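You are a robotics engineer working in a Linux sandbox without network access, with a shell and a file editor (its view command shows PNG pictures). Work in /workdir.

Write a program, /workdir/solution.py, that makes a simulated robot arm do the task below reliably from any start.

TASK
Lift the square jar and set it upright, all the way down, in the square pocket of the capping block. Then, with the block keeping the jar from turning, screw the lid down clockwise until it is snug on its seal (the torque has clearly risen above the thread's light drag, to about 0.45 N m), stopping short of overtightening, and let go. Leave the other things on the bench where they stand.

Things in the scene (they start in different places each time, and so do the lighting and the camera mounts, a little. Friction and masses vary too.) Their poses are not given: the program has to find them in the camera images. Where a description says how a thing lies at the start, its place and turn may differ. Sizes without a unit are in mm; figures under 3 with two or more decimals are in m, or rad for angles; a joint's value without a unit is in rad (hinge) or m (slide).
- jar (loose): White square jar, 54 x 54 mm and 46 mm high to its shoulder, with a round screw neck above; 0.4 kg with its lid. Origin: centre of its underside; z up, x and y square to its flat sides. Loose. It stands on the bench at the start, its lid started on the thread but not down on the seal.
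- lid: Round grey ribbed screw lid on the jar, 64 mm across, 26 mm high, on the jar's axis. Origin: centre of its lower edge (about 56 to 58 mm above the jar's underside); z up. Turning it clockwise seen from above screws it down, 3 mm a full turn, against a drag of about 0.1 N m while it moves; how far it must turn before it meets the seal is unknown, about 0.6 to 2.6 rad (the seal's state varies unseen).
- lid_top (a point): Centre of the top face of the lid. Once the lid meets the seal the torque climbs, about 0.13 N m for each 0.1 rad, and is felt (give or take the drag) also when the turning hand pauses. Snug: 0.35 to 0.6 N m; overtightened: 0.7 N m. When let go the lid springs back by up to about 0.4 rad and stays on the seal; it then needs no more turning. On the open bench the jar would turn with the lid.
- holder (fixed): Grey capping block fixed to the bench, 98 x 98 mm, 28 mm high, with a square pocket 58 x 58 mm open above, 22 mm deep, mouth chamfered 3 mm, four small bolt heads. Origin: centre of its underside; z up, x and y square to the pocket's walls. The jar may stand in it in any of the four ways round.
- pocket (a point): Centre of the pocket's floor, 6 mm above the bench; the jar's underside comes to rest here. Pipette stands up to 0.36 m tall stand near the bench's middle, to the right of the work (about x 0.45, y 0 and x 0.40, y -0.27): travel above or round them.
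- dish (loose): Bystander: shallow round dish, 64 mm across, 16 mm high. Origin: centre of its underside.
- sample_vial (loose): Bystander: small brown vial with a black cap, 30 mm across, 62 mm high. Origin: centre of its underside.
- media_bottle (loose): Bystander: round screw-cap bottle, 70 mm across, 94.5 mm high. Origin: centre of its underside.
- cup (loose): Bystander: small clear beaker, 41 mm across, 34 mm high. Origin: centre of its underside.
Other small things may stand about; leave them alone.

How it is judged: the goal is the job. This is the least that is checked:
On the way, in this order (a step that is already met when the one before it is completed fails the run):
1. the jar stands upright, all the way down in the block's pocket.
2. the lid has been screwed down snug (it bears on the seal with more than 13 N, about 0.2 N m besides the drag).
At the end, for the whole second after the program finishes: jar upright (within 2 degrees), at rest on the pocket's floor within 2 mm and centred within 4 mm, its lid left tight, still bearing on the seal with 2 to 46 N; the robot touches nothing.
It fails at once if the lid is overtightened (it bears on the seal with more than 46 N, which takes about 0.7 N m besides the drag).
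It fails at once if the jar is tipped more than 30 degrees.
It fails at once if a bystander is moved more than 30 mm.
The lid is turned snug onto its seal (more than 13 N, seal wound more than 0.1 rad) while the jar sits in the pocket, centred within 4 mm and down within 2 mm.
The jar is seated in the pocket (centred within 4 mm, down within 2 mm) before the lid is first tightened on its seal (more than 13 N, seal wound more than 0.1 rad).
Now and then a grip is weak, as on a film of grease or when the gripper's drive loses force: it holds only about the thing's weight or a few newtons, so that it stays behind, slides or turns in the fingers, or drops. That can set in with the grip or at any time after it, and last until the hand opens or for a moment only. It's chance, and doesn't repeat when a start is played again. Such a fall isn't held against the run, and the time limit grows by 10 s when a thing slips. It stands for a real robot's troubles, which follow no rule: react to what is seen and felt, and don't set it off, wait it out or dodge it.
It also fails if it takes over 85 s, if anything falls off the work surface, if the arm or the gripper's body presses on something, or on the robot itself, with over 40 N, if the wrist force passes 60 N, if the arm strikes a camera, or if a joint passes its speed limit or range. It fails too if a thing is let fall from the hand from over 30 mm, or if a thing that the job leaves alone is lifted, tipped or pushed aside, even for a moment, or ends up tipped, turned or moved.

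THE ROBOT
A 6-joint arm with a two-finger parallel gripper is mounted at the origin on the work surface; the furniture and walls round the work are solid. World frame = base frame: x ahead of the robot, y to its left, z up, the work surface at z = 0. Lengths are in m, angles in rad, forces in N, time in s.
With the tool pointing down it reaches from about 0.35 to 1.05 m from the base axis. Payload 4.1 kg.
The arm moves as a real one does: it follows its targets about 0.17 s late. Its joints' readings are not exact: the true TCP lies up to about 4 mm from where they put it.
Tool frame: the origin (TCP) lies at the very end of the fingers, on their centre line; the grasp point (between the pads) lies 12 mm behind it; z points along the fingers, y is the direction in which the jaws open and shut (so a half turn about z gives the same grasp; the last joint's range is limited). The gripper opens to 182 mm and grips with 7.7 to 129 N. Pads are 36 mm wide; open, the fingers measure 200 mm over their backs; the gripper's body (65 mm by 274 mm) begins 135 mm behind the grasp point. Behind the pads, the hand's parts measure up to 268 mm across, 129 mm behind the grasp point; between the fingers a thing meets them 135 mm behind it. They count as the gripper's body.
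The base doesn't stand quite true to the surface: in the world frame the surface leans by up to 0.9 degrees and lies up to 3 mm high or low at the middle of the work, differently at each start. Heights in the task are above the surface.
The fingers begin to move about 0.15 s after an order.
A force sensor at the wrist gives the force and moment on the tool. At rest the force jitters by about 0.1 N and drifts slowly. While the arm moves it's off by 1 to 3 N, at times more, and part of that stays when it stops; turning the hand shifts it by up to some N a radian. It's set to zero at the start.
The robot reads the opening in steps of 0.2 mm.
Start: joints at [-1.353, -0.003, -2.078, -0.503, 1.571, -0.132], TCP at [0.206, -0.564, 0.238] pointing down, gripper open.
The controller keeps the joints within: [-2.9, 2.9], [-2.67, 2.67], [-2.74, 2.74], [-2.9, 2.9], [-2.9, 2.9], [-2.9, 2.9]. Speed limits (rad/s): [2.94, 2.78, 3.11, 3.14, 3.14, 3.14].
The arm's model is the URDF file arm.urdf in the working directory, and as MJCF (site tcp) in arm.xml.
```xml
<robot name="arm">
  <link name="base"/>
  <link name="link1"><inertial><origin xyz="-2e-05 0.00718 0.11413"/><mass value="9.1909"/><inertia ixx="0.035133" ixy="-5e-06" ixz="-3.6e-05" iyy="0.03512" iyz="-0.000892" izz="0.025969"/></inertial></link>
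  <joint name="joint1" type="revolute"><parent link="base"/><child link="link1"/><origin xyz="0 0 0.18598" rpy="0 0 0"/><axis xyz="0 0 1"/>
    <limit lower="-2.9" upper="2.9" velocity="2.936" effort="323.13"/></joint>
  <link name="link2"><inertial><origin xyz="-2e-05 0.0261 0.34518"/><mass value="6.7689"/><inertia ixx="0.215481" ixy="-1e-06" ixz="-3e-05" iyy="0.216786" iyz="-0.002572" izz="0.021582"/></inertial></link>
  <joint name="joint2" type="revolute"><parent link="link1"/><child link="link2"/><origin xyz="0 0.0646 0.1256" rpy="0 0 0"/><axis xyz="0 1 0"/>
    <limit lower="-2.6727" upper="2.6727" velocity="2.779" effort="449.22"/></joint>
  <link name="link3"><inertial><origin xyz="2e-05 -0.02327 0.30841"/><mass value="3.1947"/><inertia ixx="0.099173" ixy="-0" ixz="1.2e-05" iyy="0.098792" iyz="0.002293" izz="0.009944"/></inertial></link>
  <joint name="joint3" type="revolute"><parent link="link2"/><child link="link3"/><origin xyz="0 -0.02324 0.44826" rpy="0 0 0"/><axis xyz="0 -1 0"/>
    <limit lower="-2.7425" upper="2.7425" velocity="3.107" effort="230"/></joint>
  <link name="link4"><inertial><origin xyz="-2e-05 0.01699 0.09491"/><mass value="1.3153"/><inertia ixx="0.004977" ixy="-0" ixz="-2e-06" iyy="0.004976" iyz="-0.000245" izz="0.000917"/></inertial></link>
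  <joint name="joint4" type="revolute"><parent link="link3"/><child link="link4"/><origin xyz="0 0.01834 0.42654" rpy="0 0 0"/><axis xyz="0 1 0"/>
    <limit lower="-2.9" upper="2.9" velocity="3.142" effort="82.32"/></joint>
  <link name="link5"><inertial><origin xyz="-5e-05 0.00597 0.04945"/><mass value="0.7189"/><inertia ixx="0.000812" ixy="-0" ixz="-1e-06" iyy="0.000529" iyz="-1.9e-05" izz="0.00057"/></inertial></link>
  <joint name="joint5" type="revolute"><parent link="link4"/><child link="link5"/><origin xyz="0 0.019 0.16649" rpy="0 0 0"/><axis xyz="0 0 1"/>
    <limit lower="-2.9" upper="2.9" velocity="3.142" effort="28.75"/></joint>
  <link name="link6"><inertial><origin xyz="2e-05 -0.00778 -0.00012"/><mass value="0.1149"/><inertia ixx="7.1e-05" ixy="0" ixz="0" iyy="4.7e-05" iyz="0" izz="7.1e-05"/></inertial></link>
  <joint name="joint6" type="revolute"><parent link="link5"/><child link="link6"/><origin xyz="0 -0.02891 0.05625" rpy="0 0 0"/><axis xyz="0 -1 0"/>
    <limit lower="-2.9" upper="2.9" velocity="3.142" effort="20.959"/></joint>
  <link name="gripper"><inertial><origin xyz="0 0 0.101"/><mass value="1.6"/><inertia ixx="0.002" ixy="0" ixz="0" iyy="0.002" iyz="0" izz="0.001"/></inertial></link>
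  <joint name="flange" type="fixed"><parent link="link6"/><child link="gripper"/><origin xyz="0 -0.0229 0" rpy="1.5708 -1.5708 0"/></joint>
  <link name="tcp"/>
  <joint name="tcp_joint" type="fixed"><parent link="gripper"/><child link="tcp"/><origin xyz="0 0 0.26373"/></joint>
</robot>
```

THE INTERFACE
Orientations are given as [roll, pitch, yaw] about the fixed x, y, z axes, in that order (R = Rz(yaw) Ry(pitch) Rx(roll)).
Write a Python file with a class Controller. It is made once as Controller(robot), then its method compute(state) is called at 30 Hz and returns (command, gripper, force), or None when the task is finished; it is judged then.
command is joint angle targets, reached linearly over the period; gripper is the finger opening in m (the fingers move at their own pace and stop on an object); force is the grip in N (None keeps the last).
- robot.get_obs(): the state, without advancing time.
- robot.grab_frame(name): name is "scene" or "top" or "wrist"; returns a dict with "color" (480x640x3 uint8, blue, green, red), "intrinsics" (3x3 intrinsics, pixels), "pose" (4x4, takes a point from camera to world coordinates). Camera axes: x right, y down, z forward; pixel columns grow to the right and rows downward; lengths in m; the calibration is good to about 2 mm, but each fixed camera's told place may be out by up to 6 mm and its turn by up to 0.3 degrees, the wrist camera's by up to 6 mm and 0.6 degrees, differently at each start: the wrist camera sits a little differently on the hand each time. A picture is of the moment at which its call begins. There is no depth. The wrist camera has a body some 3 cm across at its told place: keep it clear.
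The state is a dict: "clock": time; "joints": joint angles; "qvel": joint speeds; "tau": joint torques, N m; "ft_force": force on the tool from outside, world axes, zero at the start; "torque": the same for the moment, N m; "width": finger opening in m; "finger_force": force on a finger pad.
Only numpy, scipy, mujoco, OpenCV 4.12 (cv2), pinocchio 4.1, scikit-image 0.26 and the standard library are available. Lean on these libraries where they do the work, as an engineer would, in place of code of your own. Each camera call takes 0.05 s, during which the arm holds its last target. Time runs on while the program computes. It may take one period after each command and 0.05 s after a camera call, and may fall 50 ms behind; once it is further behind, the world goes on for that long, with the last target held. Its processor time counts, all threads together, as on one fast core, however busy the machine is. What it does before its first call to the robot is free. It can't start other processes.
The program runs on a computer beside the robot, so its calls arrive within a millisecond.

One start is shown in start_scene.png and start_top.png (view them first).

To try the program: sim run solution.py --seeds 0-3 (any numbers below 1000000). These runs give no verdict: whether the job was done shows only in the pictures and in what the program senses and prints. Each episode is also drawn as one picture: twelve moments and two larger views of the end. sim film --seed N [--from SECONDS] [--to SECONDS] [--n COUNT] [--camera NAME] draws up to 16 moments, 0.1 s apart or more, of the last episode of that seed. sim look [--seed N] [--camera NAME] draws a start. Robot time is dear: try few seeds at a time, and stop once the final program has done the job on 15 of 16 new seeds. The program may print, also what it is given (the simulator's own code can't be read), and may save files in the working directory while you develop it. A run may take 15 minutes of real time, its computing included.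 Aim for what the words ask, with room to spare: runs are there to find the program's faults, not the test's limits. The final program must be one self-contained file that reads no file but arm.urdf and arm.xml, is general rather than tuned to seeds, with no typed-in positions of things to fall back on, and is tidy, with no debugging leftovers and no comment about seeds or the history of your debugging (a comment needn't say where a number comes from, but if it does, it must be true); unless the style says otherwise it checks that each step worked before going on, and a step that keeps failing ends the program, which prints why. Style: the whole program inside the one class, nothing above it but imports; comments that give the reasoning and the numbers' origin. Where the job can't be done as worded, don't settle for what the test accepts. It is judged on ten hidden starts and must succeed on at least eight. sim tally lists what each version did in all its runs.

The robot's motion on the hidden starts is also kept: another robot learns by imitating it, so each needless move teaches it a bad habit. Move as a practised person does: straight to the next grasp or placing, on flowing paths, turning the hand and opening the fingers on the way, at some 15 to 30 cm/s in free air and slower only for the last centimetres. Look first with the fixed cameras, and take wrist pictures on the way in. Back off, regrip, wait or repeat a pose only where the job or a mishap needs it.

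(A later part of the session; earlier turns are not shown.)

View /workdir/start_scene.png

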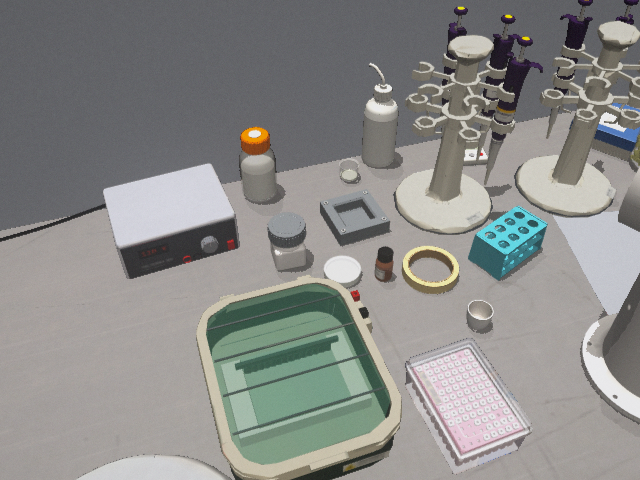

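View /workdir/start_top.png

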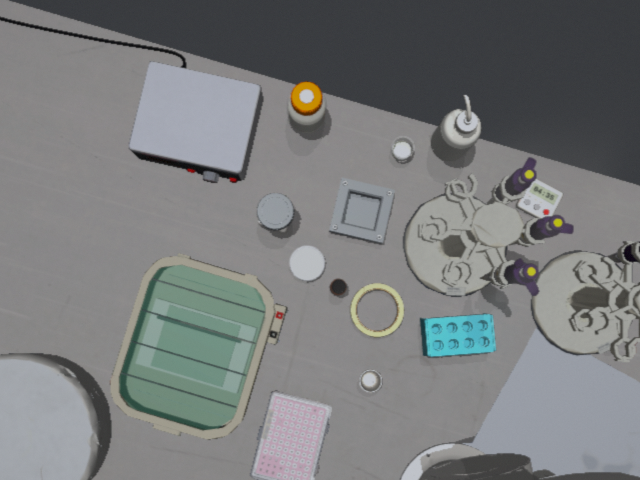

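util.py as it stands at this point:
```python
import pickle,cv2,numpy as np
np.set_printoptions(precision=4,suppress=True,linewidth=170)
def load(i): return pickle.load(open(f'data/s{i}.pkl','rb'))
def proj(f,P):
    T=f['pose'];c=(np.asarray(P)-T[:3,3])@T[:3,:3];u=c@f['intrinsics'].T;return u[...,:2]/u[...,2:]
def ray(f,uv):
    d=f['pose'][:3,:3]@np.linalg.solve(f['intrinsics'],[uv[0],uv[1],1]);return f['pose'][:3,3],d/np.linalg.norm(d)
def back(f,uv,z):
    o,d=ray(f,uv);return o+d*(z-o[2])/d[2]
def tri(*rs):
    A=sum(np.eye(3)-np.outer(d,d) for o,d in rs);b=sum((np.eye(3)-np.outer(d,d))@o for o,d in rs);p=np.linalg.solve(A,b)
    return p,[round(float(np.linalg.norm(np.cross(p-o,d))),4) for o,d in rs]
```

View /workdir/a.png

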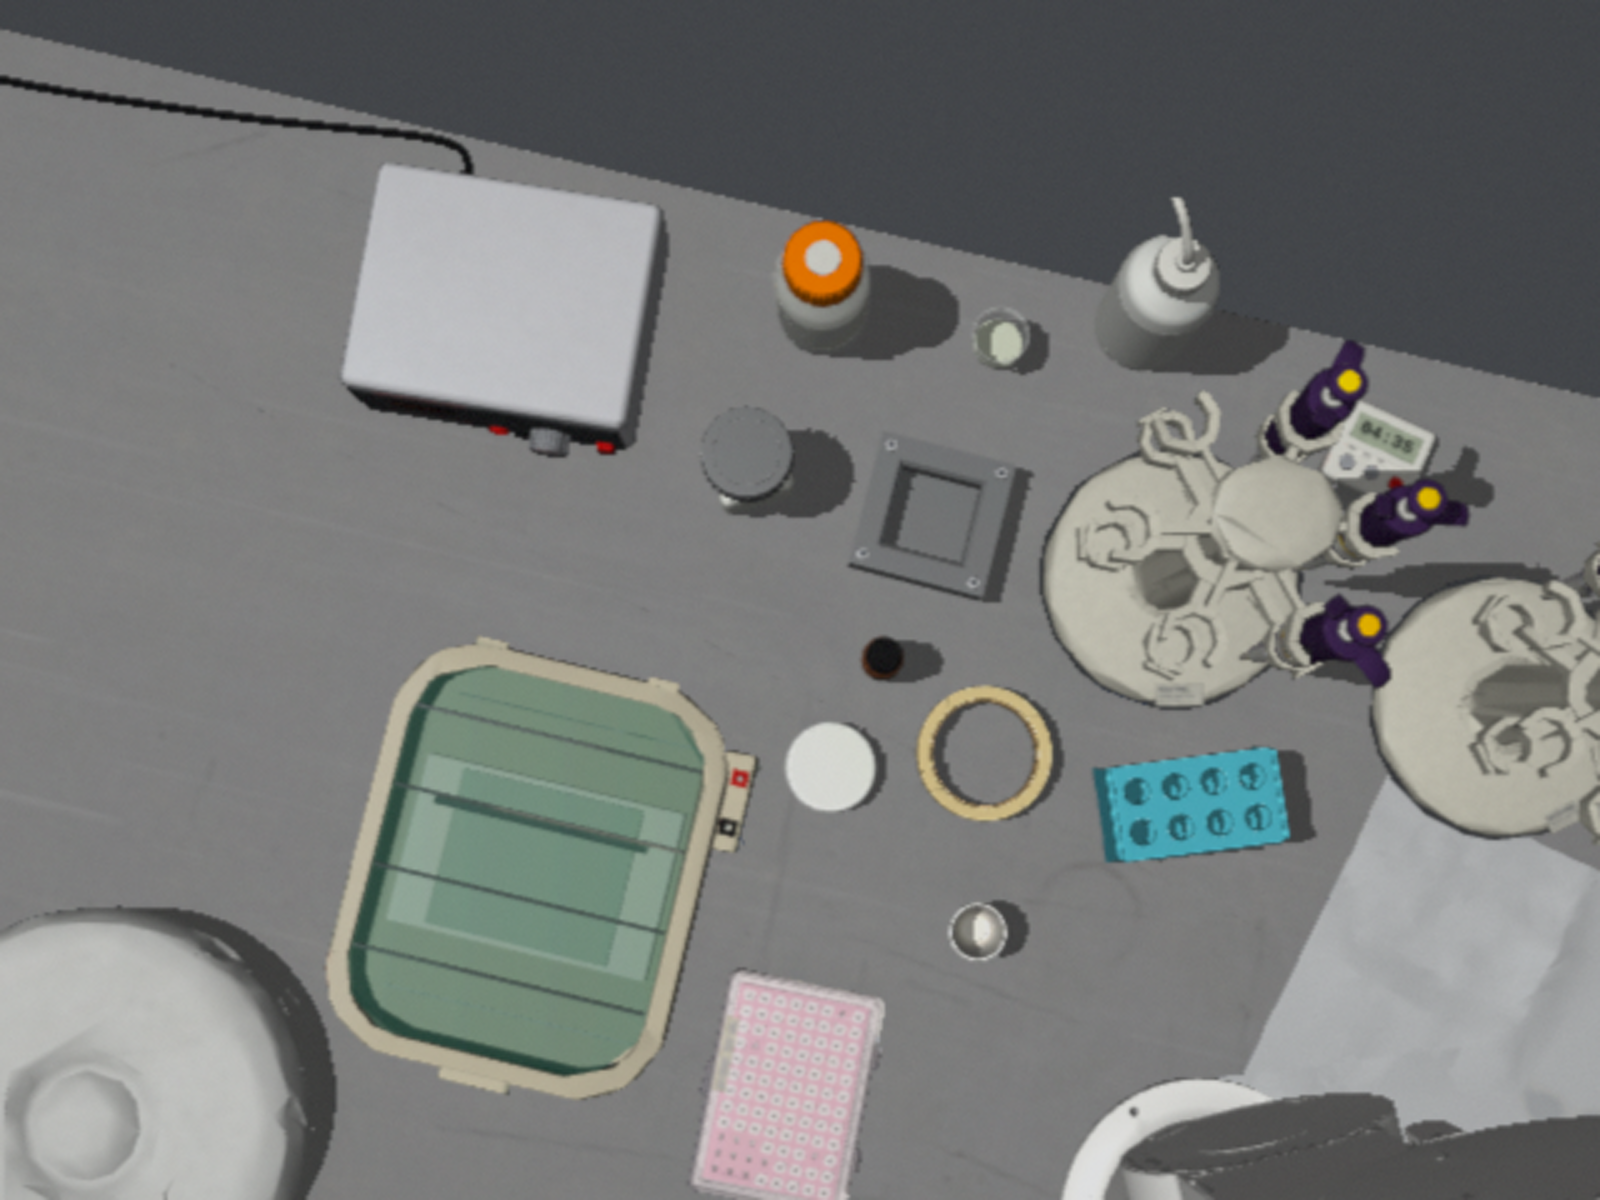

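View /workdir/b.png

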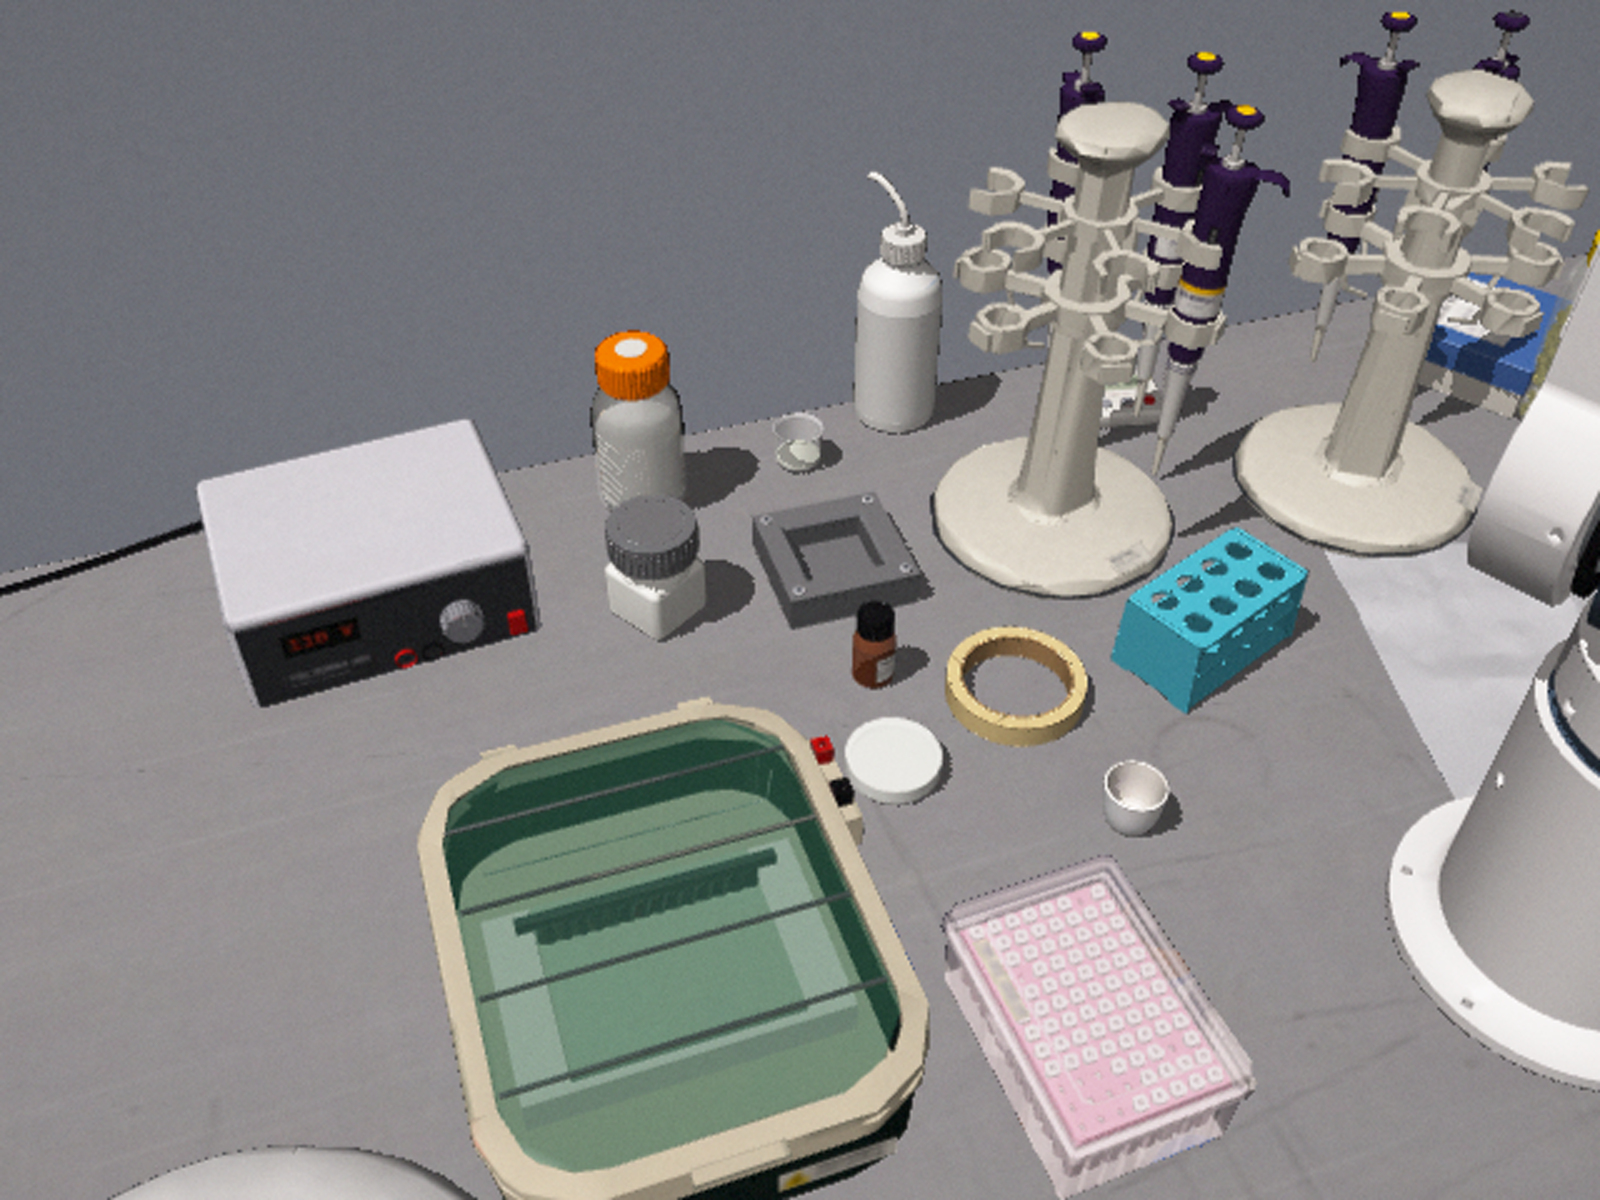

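```bash
cd /workdir; python3 -c "
from util import *
d=load(2)
def T(n,a,b):
    a=(np.array(a)+.5)/2.5-.5;b=(np.array(b)+.5)/2.5-.5
    print(n,*tri(ray(d['top'],a),ray(d['scene'],b)))
T('lid',(746,452),(651,520))
T('bolt',(891,444),(766,520));T('bolt',(1001,472),(868,499));T('bolt',(973,582),(912,565));T('bolt',(862,553),(798,590))
T('media',(823,257),(631,348))
T('wash cap',(1186,258),(903,232));T('wash tip',(1177,200),(871,175))
T('stand top',(1277,512),(1112,125))
T('pip1',(1349,381),(1089,36));T('pip2',(1429,498),(1206,57));T('pip3',(1369,625),(1245,111))
T('ring up A',(1190,420),(997,185));T('ring lo A',(1165,432),(1010,240))
T('ring up B',(1122,530),(985,262));T('ring lo B',(1103,540),(998,322))
T('ring up C',(1187,640),(1122,268));T('ring lo C',(1170,645),(1108,350))
T('psu',(660,207),(470,422));T('psu',(625,425),(527,552));T('psu',(343,380),(228,628))
T('tank',(663,684),(695,704));T('tank',(492,642),(499,752));T('red',(740,778),(822,745))
T('vial',(883,655),(876,610));T('rack',(1105,768),(1128,598))
for i in range(12):
    d=load(i);print(d['top']['pose'][:3,3],d['scene']['pose'][:3,3])
"; sim look --seed 2 --camera nosuch; sim film --seed 2 --n 1
```

```text
lid [0.5454 0.3017 0.0722] [0.0005, 0.0005]
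bolt [0.5588 0.1989 0.0124] [0.0007, 0.0007]
bolt [0.5357 0.1202 0.0115] [0.0009, 0.0009]
bolt [0.4548 0.1422 0.0152] [0.003, 0.003]
bolt [0.48   0.2226 0.0134] [0.0005, 0.0005]
media [0.6664 0.2444 0.1259] [0.0006, 0.0006]
wash cap [0.6503 0.0067 0.1515] [0.0006, 0.0006]
wash tip [0.6772 0.0187 0.1922] [0.0002, 0.0002]
stand top [ 0.4572 -0.0051  0.3139] [0.0002, 0.0002]
pip1 [ 0.5254 -0.0433  0.3385] [0.0004, 0.0004]
pip2 [ 0.4587 -0.0833  0.3378] [0.0004, 0.0004]
pip3 [ 0.3897 -0.046   0.3382] [0.0002, 0.0002]
ring up A [0.5223 0.0291 0.2545] [0.0008, 0.0008]
ring lo A [0.5162 0.0307 0.2167] [0.0103, 0.0103]
ring up B [0.4644 0.0759 0.2392] [0.0066, 0.0066]
ring lo B [0.4591 0.0754 0.1965] [0.0015, 0.0015]
ring up C [0.3907 0.0386 0.2586] [0.0005, 0.0005]
ring lo C [0.3927 0.0375 0.1965] [0.0008, 0.0008]
psu [0.7218 0.3575 0.0722] [0.0004, 0.0004]
psu [0.5682 0.3861 0.0684] [0.0001, 0.0001]
psu [0.6049 0.5808 0.075 ] [0.0003, 0.0003]
tank [0.3866 0.3629 0.0648] [0.001, 0.001]
tank [0.4192 0.4802 0.0658] [0.001, 0.001]
red [0.321  0.3124 0.0558] [0.0007, 0.0007]
vial [0.4034 0.2109 0.0484] [0.0007, 0.0007]
rack [0.32   0.0592 0.043 ] [0.0015, 0.0015]
[0.3175 0.2723 1.3881] [-0.1514  0.6486  0.7359]
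[0.3341 0.2744 1.3822] [-0.1263  0.6737  0.7392]
[0.2995 0.251  1.4086] [-0.1582  0.6467  0.7402]
[0.2976 0.2592 1.4001] [-0.1577  0.6629  0.7331]
[0.3313 0.2751 1.3815] [-0.1335  0.6789  0.7612]
[0.2939 0.2535 1.4066] [-0.1445  0.6729  0.7357]
[0.3164 0.2492 1.4122] [-0.1257  0.6806  0.7649]
[0.3086 0.2654 1.3781] [-0.1706  0.6525  0.7286]
[0.2997 0.2798 1.3998] [-0.1625  0.6751  0.7524]
[0.3053 0.2744 1.4054] [-0.1477  0.6908  0.7334]
[0.3206 0.2599 1.4141] [-0.1573  0.6717  0.7388]
[0.2864 0.2769 1.3751] [-0.1686  0.6821  0.7424]
picture: /workdir/pics/part_0_2.png
refused: cameras: scene, top, wrist
```

View /workdir/pics/part_0_2.png

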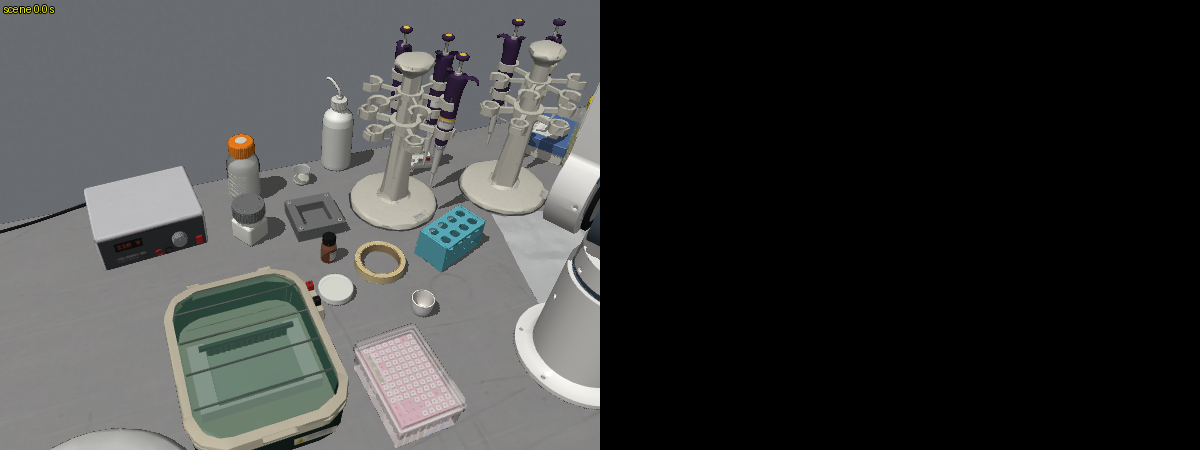

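```bash
cd /workdir; python3 -c "
from util import *
R=[]
for i in range(8):
    f=load(i)['wrist']['color']
    R.append(cv2.resize(np.hstack([f[245:375,110:205],f[245:375,435:530]]),None,fx=2.5,fy=2.5,interpolation=cv2.INTER_CUBIC))
im=np.vstack([np.hstack(R[:4]),np.hstack(R[4:])])
f=load(2)['wrist']['color'];b=cv2.resize(np.hstack([f[245:335,110:205],f[245:335,435:530]]),None,fx=10,fy=10,interpolation=cv2.INTER_CUBIC)
cv2.imwrite('a.png',cv2.convertScaleAbs(np.vstack([im,b]),alpha=2))
"
cat > coarse.py <<'E'
from util import *
import time
PX=.002;X0,Y0,NX,NY=.25,0.,280,320
def plan(f,z):
    T=f['pose'];A=np.array([[PX,0,X0-T[0,3]],[0,PX,Y0-T[1,3]],[0,0,z-T[2,3]]])
    return cv2.warpPerspective(f['color'],f['intrinsics']@T[:3,:3].T@A,(NX,NY),flags=cv2.INTER_LINEAR|cv2.WARP_INVERSE_MAP,borderMode=cv2.BORDER_REPLICATE).astype(np.float32)
def field(im):
    g=im.mean(2);gx=cv2.Sobel(g,-1,1,0)/8;gy=cv2.Sobel(g,-1,0,1)/8;n=gx*gx+gy*gy+4
    return np.dstack([(gx*gx-gy*gy)/n,2*gx*gy/n])
def score(F,pts,ang):
    K=np.zeros((77,77,2),np.float32);ij=np.rint(pts/PX).astype(int)+38
    np.add.at(K,(ij[:,1],ij[:,0]),np.c_[np.cos(2*ang),np.sin(2*ang)]/len(pts))
    return sum(cv2.filter2D(F[...,c],-1,K[...,c],borderType=cv2.BORDER_CONSTANT) for c in (0,1))
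def peaks(S,n):
    S=S.copy();o=[]
    for _ in range(n):
        _,v,_,p=cv2.minMaxLoc(S);o.append((v,p));cv2.circle(S,p,15,-9,-1)
    return o
if __name__=='__main__':
  cv2.setNumThreads(1);out=[]
  for i in range(12):
    d=load(i);t=time.time();im=plan(d['top'],.028);F=field(im);Ss=[]
    for yaw in np.radians(np.arange(0,90,5)):
        a=np.repeat(yaw+np.arange(4)*np.pi/2,30);s=np.tile(np.linspace(-.9,.9,30),4)
        u=np.c_[np.cos(a)-s*np.sin(a),np.sin(a)+s*np.cos(a)]
        Ss.append(score(F,np.vstack([u*.049,u*.031]),np.r_[a,a]))
    Ss=np.array(Ss);pk=peaks(Ss.max(0),3);p=pk[0][1]
    print(i,'holder',[round(v,2) for v,_ in pk],np.array(p)*PX+[X0,Y0],Ss[:,p[1],p[0]].argmax()*5,im[p[1]-5:p[1]+5,p[0]-5:p[0]+5].mean((0,1)).round())
    a=np.linspace(0,2*np.pi,100,endpoint=False);c=.032*np.c_[np.cos(a),np.sin(a)]
    im=plan(d['top'],.083);S=score(field(im),c,a);im2=plan(d['scene'],.083);S2=cv2.dilate(score(field(im2),c,a),cv2.getStructuringElement(cv2.MORPH_ELLIPSE,(25,25)))
    for v,p in peaks(S,4): print('    ',round(v,2),S2[p[1],p[0]].round(2),np.array(p)*PX+[X0,Y0],im[p[1]-9:p[1]+9,p[0]-9:p[0]+9].mean((0,1)).round(),im[p[1]-9:p[1]+9,p[0]-9:p[0]+9].std((0,1)).round())
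    print(time.time()-t)
E
python3 coarse.py
```

View /workdir/a.png

```text
0 holder [0.83, 0.4, 0.37] [0.6   0.194] 70 [113. 110. 104.]
     0.89 0.12 [0.418 0.296] [211. 217. 211.] [1. 1. 1.]
     0.74 0.17 [0.332 0.146] [120. 119. 118.] [1. 1. 1.]
     0.71 0.45 [0.672 0.298] [ 72. 140. 206.] [82. 36. 15.]
     0.69 0.7 [0.468 0.418] [120. 117. 111.] [1. 1. 1.]
0.22304797172546387
1 holder [0.71, 0.4, 0.35] [0.46  0.282] 15 [116. 115. 112.]
     0.79 0.17 [0.324 0.158] [114. 118. 120.] [1. 1. 1.]
     0.75 0.56 [0.636 0.226] [ 57. 129. 198.] [78. 45. 37.]
     0.69 0.69 [0.538 0.156] [116. 115. 112.] [1. 1. 1.]
     0.63 0.14 [0.456 0.282] [116. 115. 112.] [1. 1. 1.]
0.16199135780334473
2 holder [0.86, 0.47, 0.39] [0.504 0.172] 75 [115. 115. 113.]
     0.91 0.33 [0.326 0.252] [209. 214. 213.] [1. 1. 1.]
     0.85 0.18 [0.334 0.142] [124. 124. 125.] [1. 1. 1.]
     0.72 0.47 [0.662 0.246] [ 49. 115. 179.] [70. 43. 49.]
     0.68 0.54 [0.546 0.302] [119. 118. 116.] [1. 1. 1.]
0.15727710723876953
3 holder [0.87, 0.36, 0.36] [0.5   0.298] 5 [154. 144. 144.]
     0.96 0.16 [0.366 0.242] [229. 227. 226.] [1. 0. 1.]
     0.76 0.63 [0.562 0.176] [148. 138. 138.] [3. 3. 3.]
     0.7 0.48 [0.674 0.26 ] [ 75. 143. 209.] [86. 37. 15.]
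     0.61 0.24 [0.328 0.144] [120. 117. 116.] [1. 1. 1.]
0.1591472625732422
4 holder [0.73, 0.42, 0.34] [0.486 0.158] 70 [142. 133. 130.]
     0.8 0.66 [0.514 0.318] [141. 133. 130.] [2. 2. 2.]
     0.78 0.77 [0.65  0.284] [ 77. 154. 196.] [91. 36. 17.]
     0.76 0.22 [0.41  0.286] [196. 193. 189.] [1. 1. 1.]
     0.73 0.16 [0.324 0.148] [138. 137. 136.] [1. 1. 1.]
0.15165185928344727
5 holder [0.83, 0.39, 0.39] [0.454 0.336] 80 [141. 142. 141.]
     0.78 0.87 [0.652 0.282] [ 54. 123. 167.] [74. 43. 41.]
     0.78 0.23 [0.328 0.15 ] [130. 131. 134.] [1. 1. 1.]
     0.73 0.18 [0.37  0.248] [194. 190. 186.] [1. 1. 1.]
     0.65 0.14 [0.448 0.334] [141. 142. 141.] [1. 1. 1.]
0.13857293128967285
6 holder [0.78, 0.37, 0.36] [0.48  0.196] 85 [133. 124. 118.]
     0.81 0.32 [0.334 0.25 ] [165. 162. 163.] [1. 1. 1.]
     0.72 0.77 [0.658 0.266] [ 67. 133. 167.] [74. 25. 11.]
     0.66 0.19 [0.328 0.144] [119. 115. 114.] [1. 1. 1.]
     0.66 0.81 [0.486 0.4  ] [131. 122. 116.] [1. 1. 1.]
0.1387479305267334
7 holder [0.67, 0.38, 0.37] [0.47 0.34] 80 [116. 114. 107.]
     0.78 0.32 [0.366 0.244] [171. 170. 169.] [1. 1. 1.]
     0.74 0.5 [0.66  0.278] [ 72. 136. 183.] [82. 33. 10.]
     0.71 0.8 [0.502 0.216] [115. 113. 105.] [1. 1. 1.]
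     0.69 0.26 [0.332 0.15 ] [113. 112. 111.] [1. 1. 1.]
0.14459490776062012
8 holder [0.89, 0.39, 0.39] [0.518 0.218] 10 [150. 152. 151.]
     0.8 0.13 [0.328 0.148] [127. 133. 137.] [1. 1. 1.]
     0.75 0.64 [0.466 0.352] [154. 156. 155.] [3. 3. 3.]
     0.71 0.66 [0.664 0.256] [ 51. 124. 172.] [75. 44. 40.]
     0.66 0.25 [0.354 0.246] [199. 192. 186.] [1. 1. 1.]
0.1399552822113037
9 holder [0.93, 0.43, 0.42] [0.464 0.276] 10 [154. 152. 151.]
     0.79 0.22 [0.33 0.15] [127. 126. 126.] [1. 1. 1.]
     0.74 0.51 [0.556 0.174] [152. 150. 149.] [2. 2. 2.]
     0.73 0.45 [0.664 0.242] [ 77. 155. 202.] [90. 34. 14.]
     0.67 0.14 [0.456 0.276] [154. 152. 151.] [1. 1. 1.]
0.13888168334960938
10 holder [0.74, 0.38, 0.37] [0.6   0.188] 75 [134. 128. 131.]
     0.76 0.55 [0.58  0.316] [ 68. 141. 210.] [84. 41. 28.]
     0.71 0.72 [0.46  0.274] [139. 133. 136.] [1. 1. 1.]
     0.7 0.16 [0.33  0.152] [126. 126. 127.] [1. 1. 1.]
     0.65 0.19 [0.59  0.192] [134. 128. 130.] [1. 1. 1.]
0.1407458782196045
11 holder [0.74, 0.41, 0.38] [0.534 0.158] 70 [68. 63. 61.]
     0.78 0.16 [0.28  0.244] [205. 208. 205.] [1. 1. 1.]
     0.76 0.72 [0.44  0.276] [107. 100.  96.] [1. 1. 1.]
     0.72 0.55 [0.648 0.238] [ 69. 135. 201.] [81. 37. 19.]
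     0.71 0.17 [0.31  0.138] [122. 121. 121.] [5. 4. 6.]
0.14059829711914062
```

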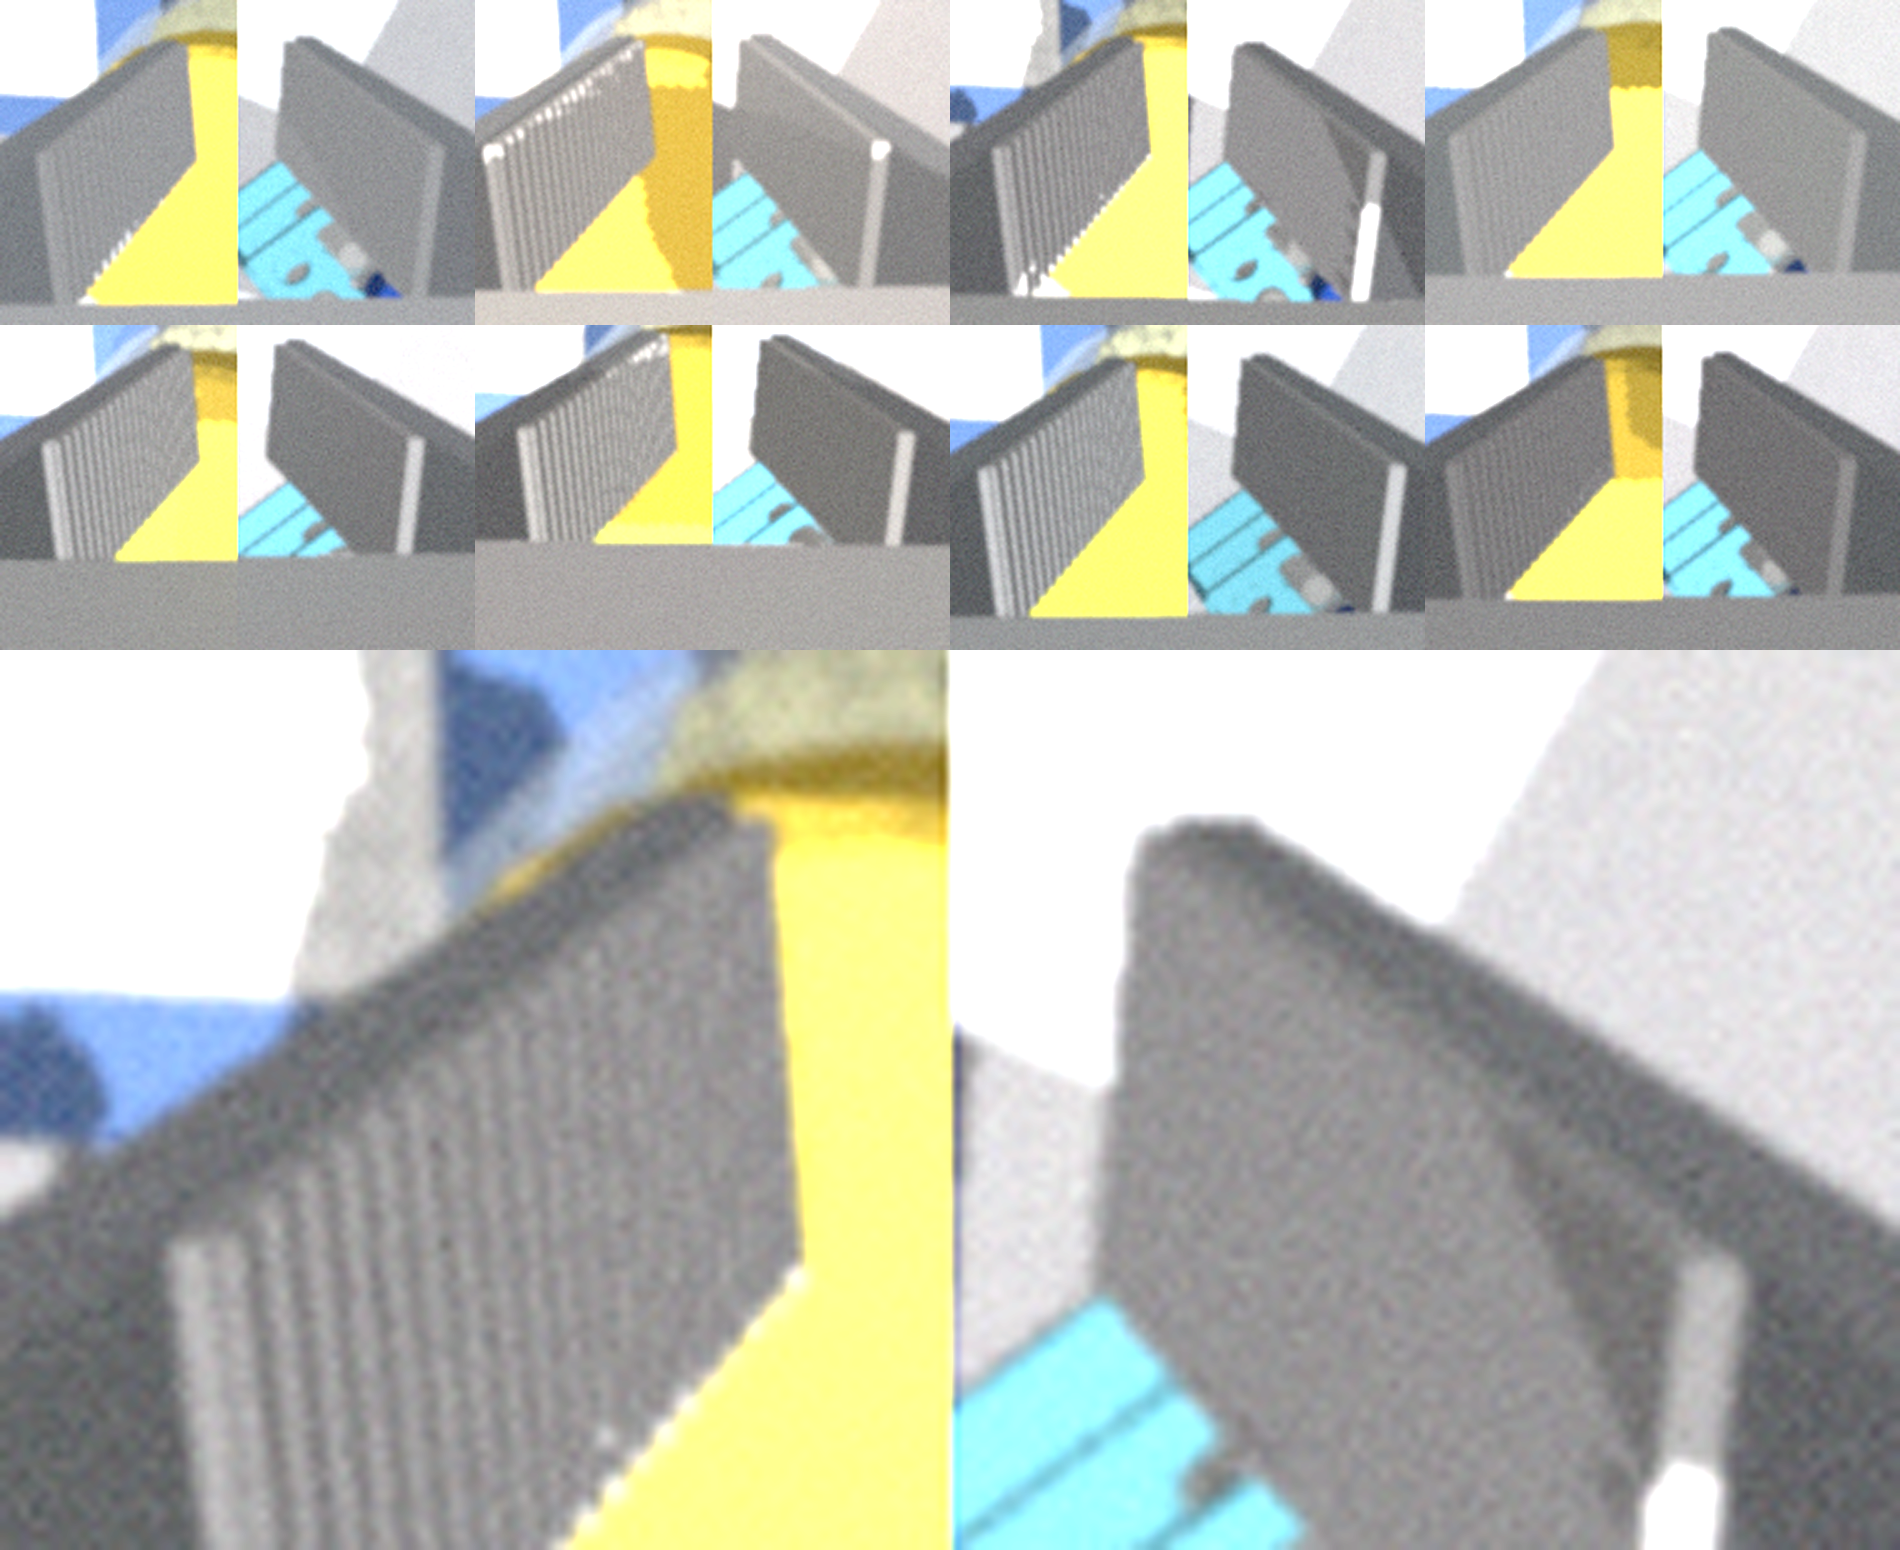

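```bash
cd /workdir; cat > cal.py <<'E'
from util import *
import mujoco,time
from scipy.optimize import least_squares
m=mujoco.MjModel.from_xml_path('arm.xml');md=mujoco.MjData(m)
def fk(q):
    md.qpos[:]=q;mujoco.mj_kinematics(m,md);T=np.eye(4);T[:3,:3]=md.site_xmat[0].reshape(3,3);T[:3,3]=md.site_xpos[0];return T
def edges(img,uv,n,reach):
    s=np.arange(-reach-1,reach+1.1,.5);g=(uv[:,None]+s[None,:,None]*n[:,None]).astype(np.float32)
    p=cv2.remap(img,g[...,0],g[...,1],cv2.INTER_LINEAR);d=np.linalg.norm(p[:,2:]-p[:,:-2],axis=2)
    k=d[:,1:-1].argmax(1)+1;i=np.arange(len(k));a,b,c=d[i,k-1],d[i,k],d[i,k+1]
    return s[k+1]+.5*np.clip(.5*(a-c)/(a-2*b+c-1e-6),-1,1),b
out=[];X=[]
for i in range(12):
    d=load(i);f=dict(d['wrist']);M=np.linalg.inv(fk(d['st']['joints']))@f['pose'];h=d['st']['width']/2
    img=cv2.GaussianBlur(f['color'].astype(np.float32),(0,0),.8)
    segs=[((-.015,s*h,0),(.015,s*h,0)) for s in(-1,1)]+[((-.018,s*h,-.003),(-.018,s*h,-.035)) for s in(-1,1)]+[((.0325,-.04,-.147),(.0325,.04,-.147))]
    P=np.vstack([np.linspace(a,b,20) for a,b in segs]);Tn=np.repeat([np.subtract(b,a) for a,b in segs],20,0)
    def F(x):
        T=M.copy();T[:3,3]+=x[:3];T[:3,:3]=cv2.Rodrigues(x[3:])[0]@M[:3,:3];return dict(f,pose=T)
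    x=np.zeros(6)
    for reach in (22,8,3):
        uv=proj(F(x),P);t=proj(F(x),P+Tn*.01)-uv;n=np.c_[-t[:,1],t[:,0]];n/=np.linalg.norm(n,axis=1)[:,None]
        o,b=edges(img,uv,n,reach);tg=uv+o[:,None]*n
        r=least_squares(lambda x:np.r_[((proj(F(x),P)-tg)*n).sum(1),x/np.repeat([.004,.006],3)],x,loss='soft_l1',f_scale=.5,x_scale=.003);x=r.x
    print(i,x[:3]*1e3,np.degrees(x[3:]),np.abs(r.fun[:100]).reshape(5,20).mean(1).round(2));X.append(x)
    v=cv2.resize(f['color'],None,fx=2,fy=2)
    for p in proj(F(x),P): cv2.circle(v,tuple(np.rint(p*2+.5).astype(int)),1,(0,0,255),-1)
    out.append(v[480:760,200:1100])
print(np.mean(X,0),np.std(X,0))
cv2.imwrite('a.png',np.vstack([np.hstack(out[k:k+2]) for k in range(0,8,2)]))
E
python3 cal.py
```

View /workdir/a.png

```text
0 [ 2.1794 -1.1393  2.0904] [-0.1846  0.0966  0.3786] [0.11 0.18 0.1  0.29 1.99]
1 [-0.6048  3.2945  0.248 ] [-0.2451  0.6005  0.143 ] [0.15 0.71 0.14 0.41 2.18]
2 [ 3.1872 -1.1748 -0.4246] [ 0.1512  0.0188 -0.3119] [0.11 0.2  0.2  0.28 1.99]
3 [ 6.4335 -0.3232  6.1062] [-0.1656 -1.924   0.0976] [0.31 0.34 0.29 0.46 0.3 ]
4 [ 5.0645 -0.0367 -1.2885] [-0.1254 -1.7766  0.3753] [0.37 0.16 0.28 0.42 0.62]
5 [ 2.3352 -1.6805  1.1052] [ 0.0604 -1.9394 -0.2014] [0.17 0.29 0.29 0.35 0.35]
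6 [-2.1731 -1.4694  4.2049] [-0.0577  0.5019  0.2551] [0.11 0.17 0.15 0.12 1.76]
7 [6.5178 0.9313 4.8039] [-0.1195 -1.7341  0.226 ] [0.17 0.15 0.42 0.28 0.36]
8 [8.4315 1.0439 5.1005] [ 0.0686 -2.0086 -0.372 ] [0.19 0.34 0.58 0.37 0.38]
9 [ 7.9907 -2.5398  5.8289] [ 0.0245 -2.4486  0.0386] [0.35 0.41 0.35 0.42 0.34]
10 [10.6077  3.0269  0.5573] [-0.3258 -2.032   0.1908] [0.16 0.21 0.28 0.36 0.22]
11 [ 2.0818 -2.6812 -2.6447] [ 0.083   0.4822 -0.2124] [0.11 0.76 0.08 0.4  1.96]
[ 0.0043 -0.0002  0.0021 -0.0012 -0.0177  0.0009] [0.0037 0.0019 0.0029 0.0025 0.0203 0.0044]
```

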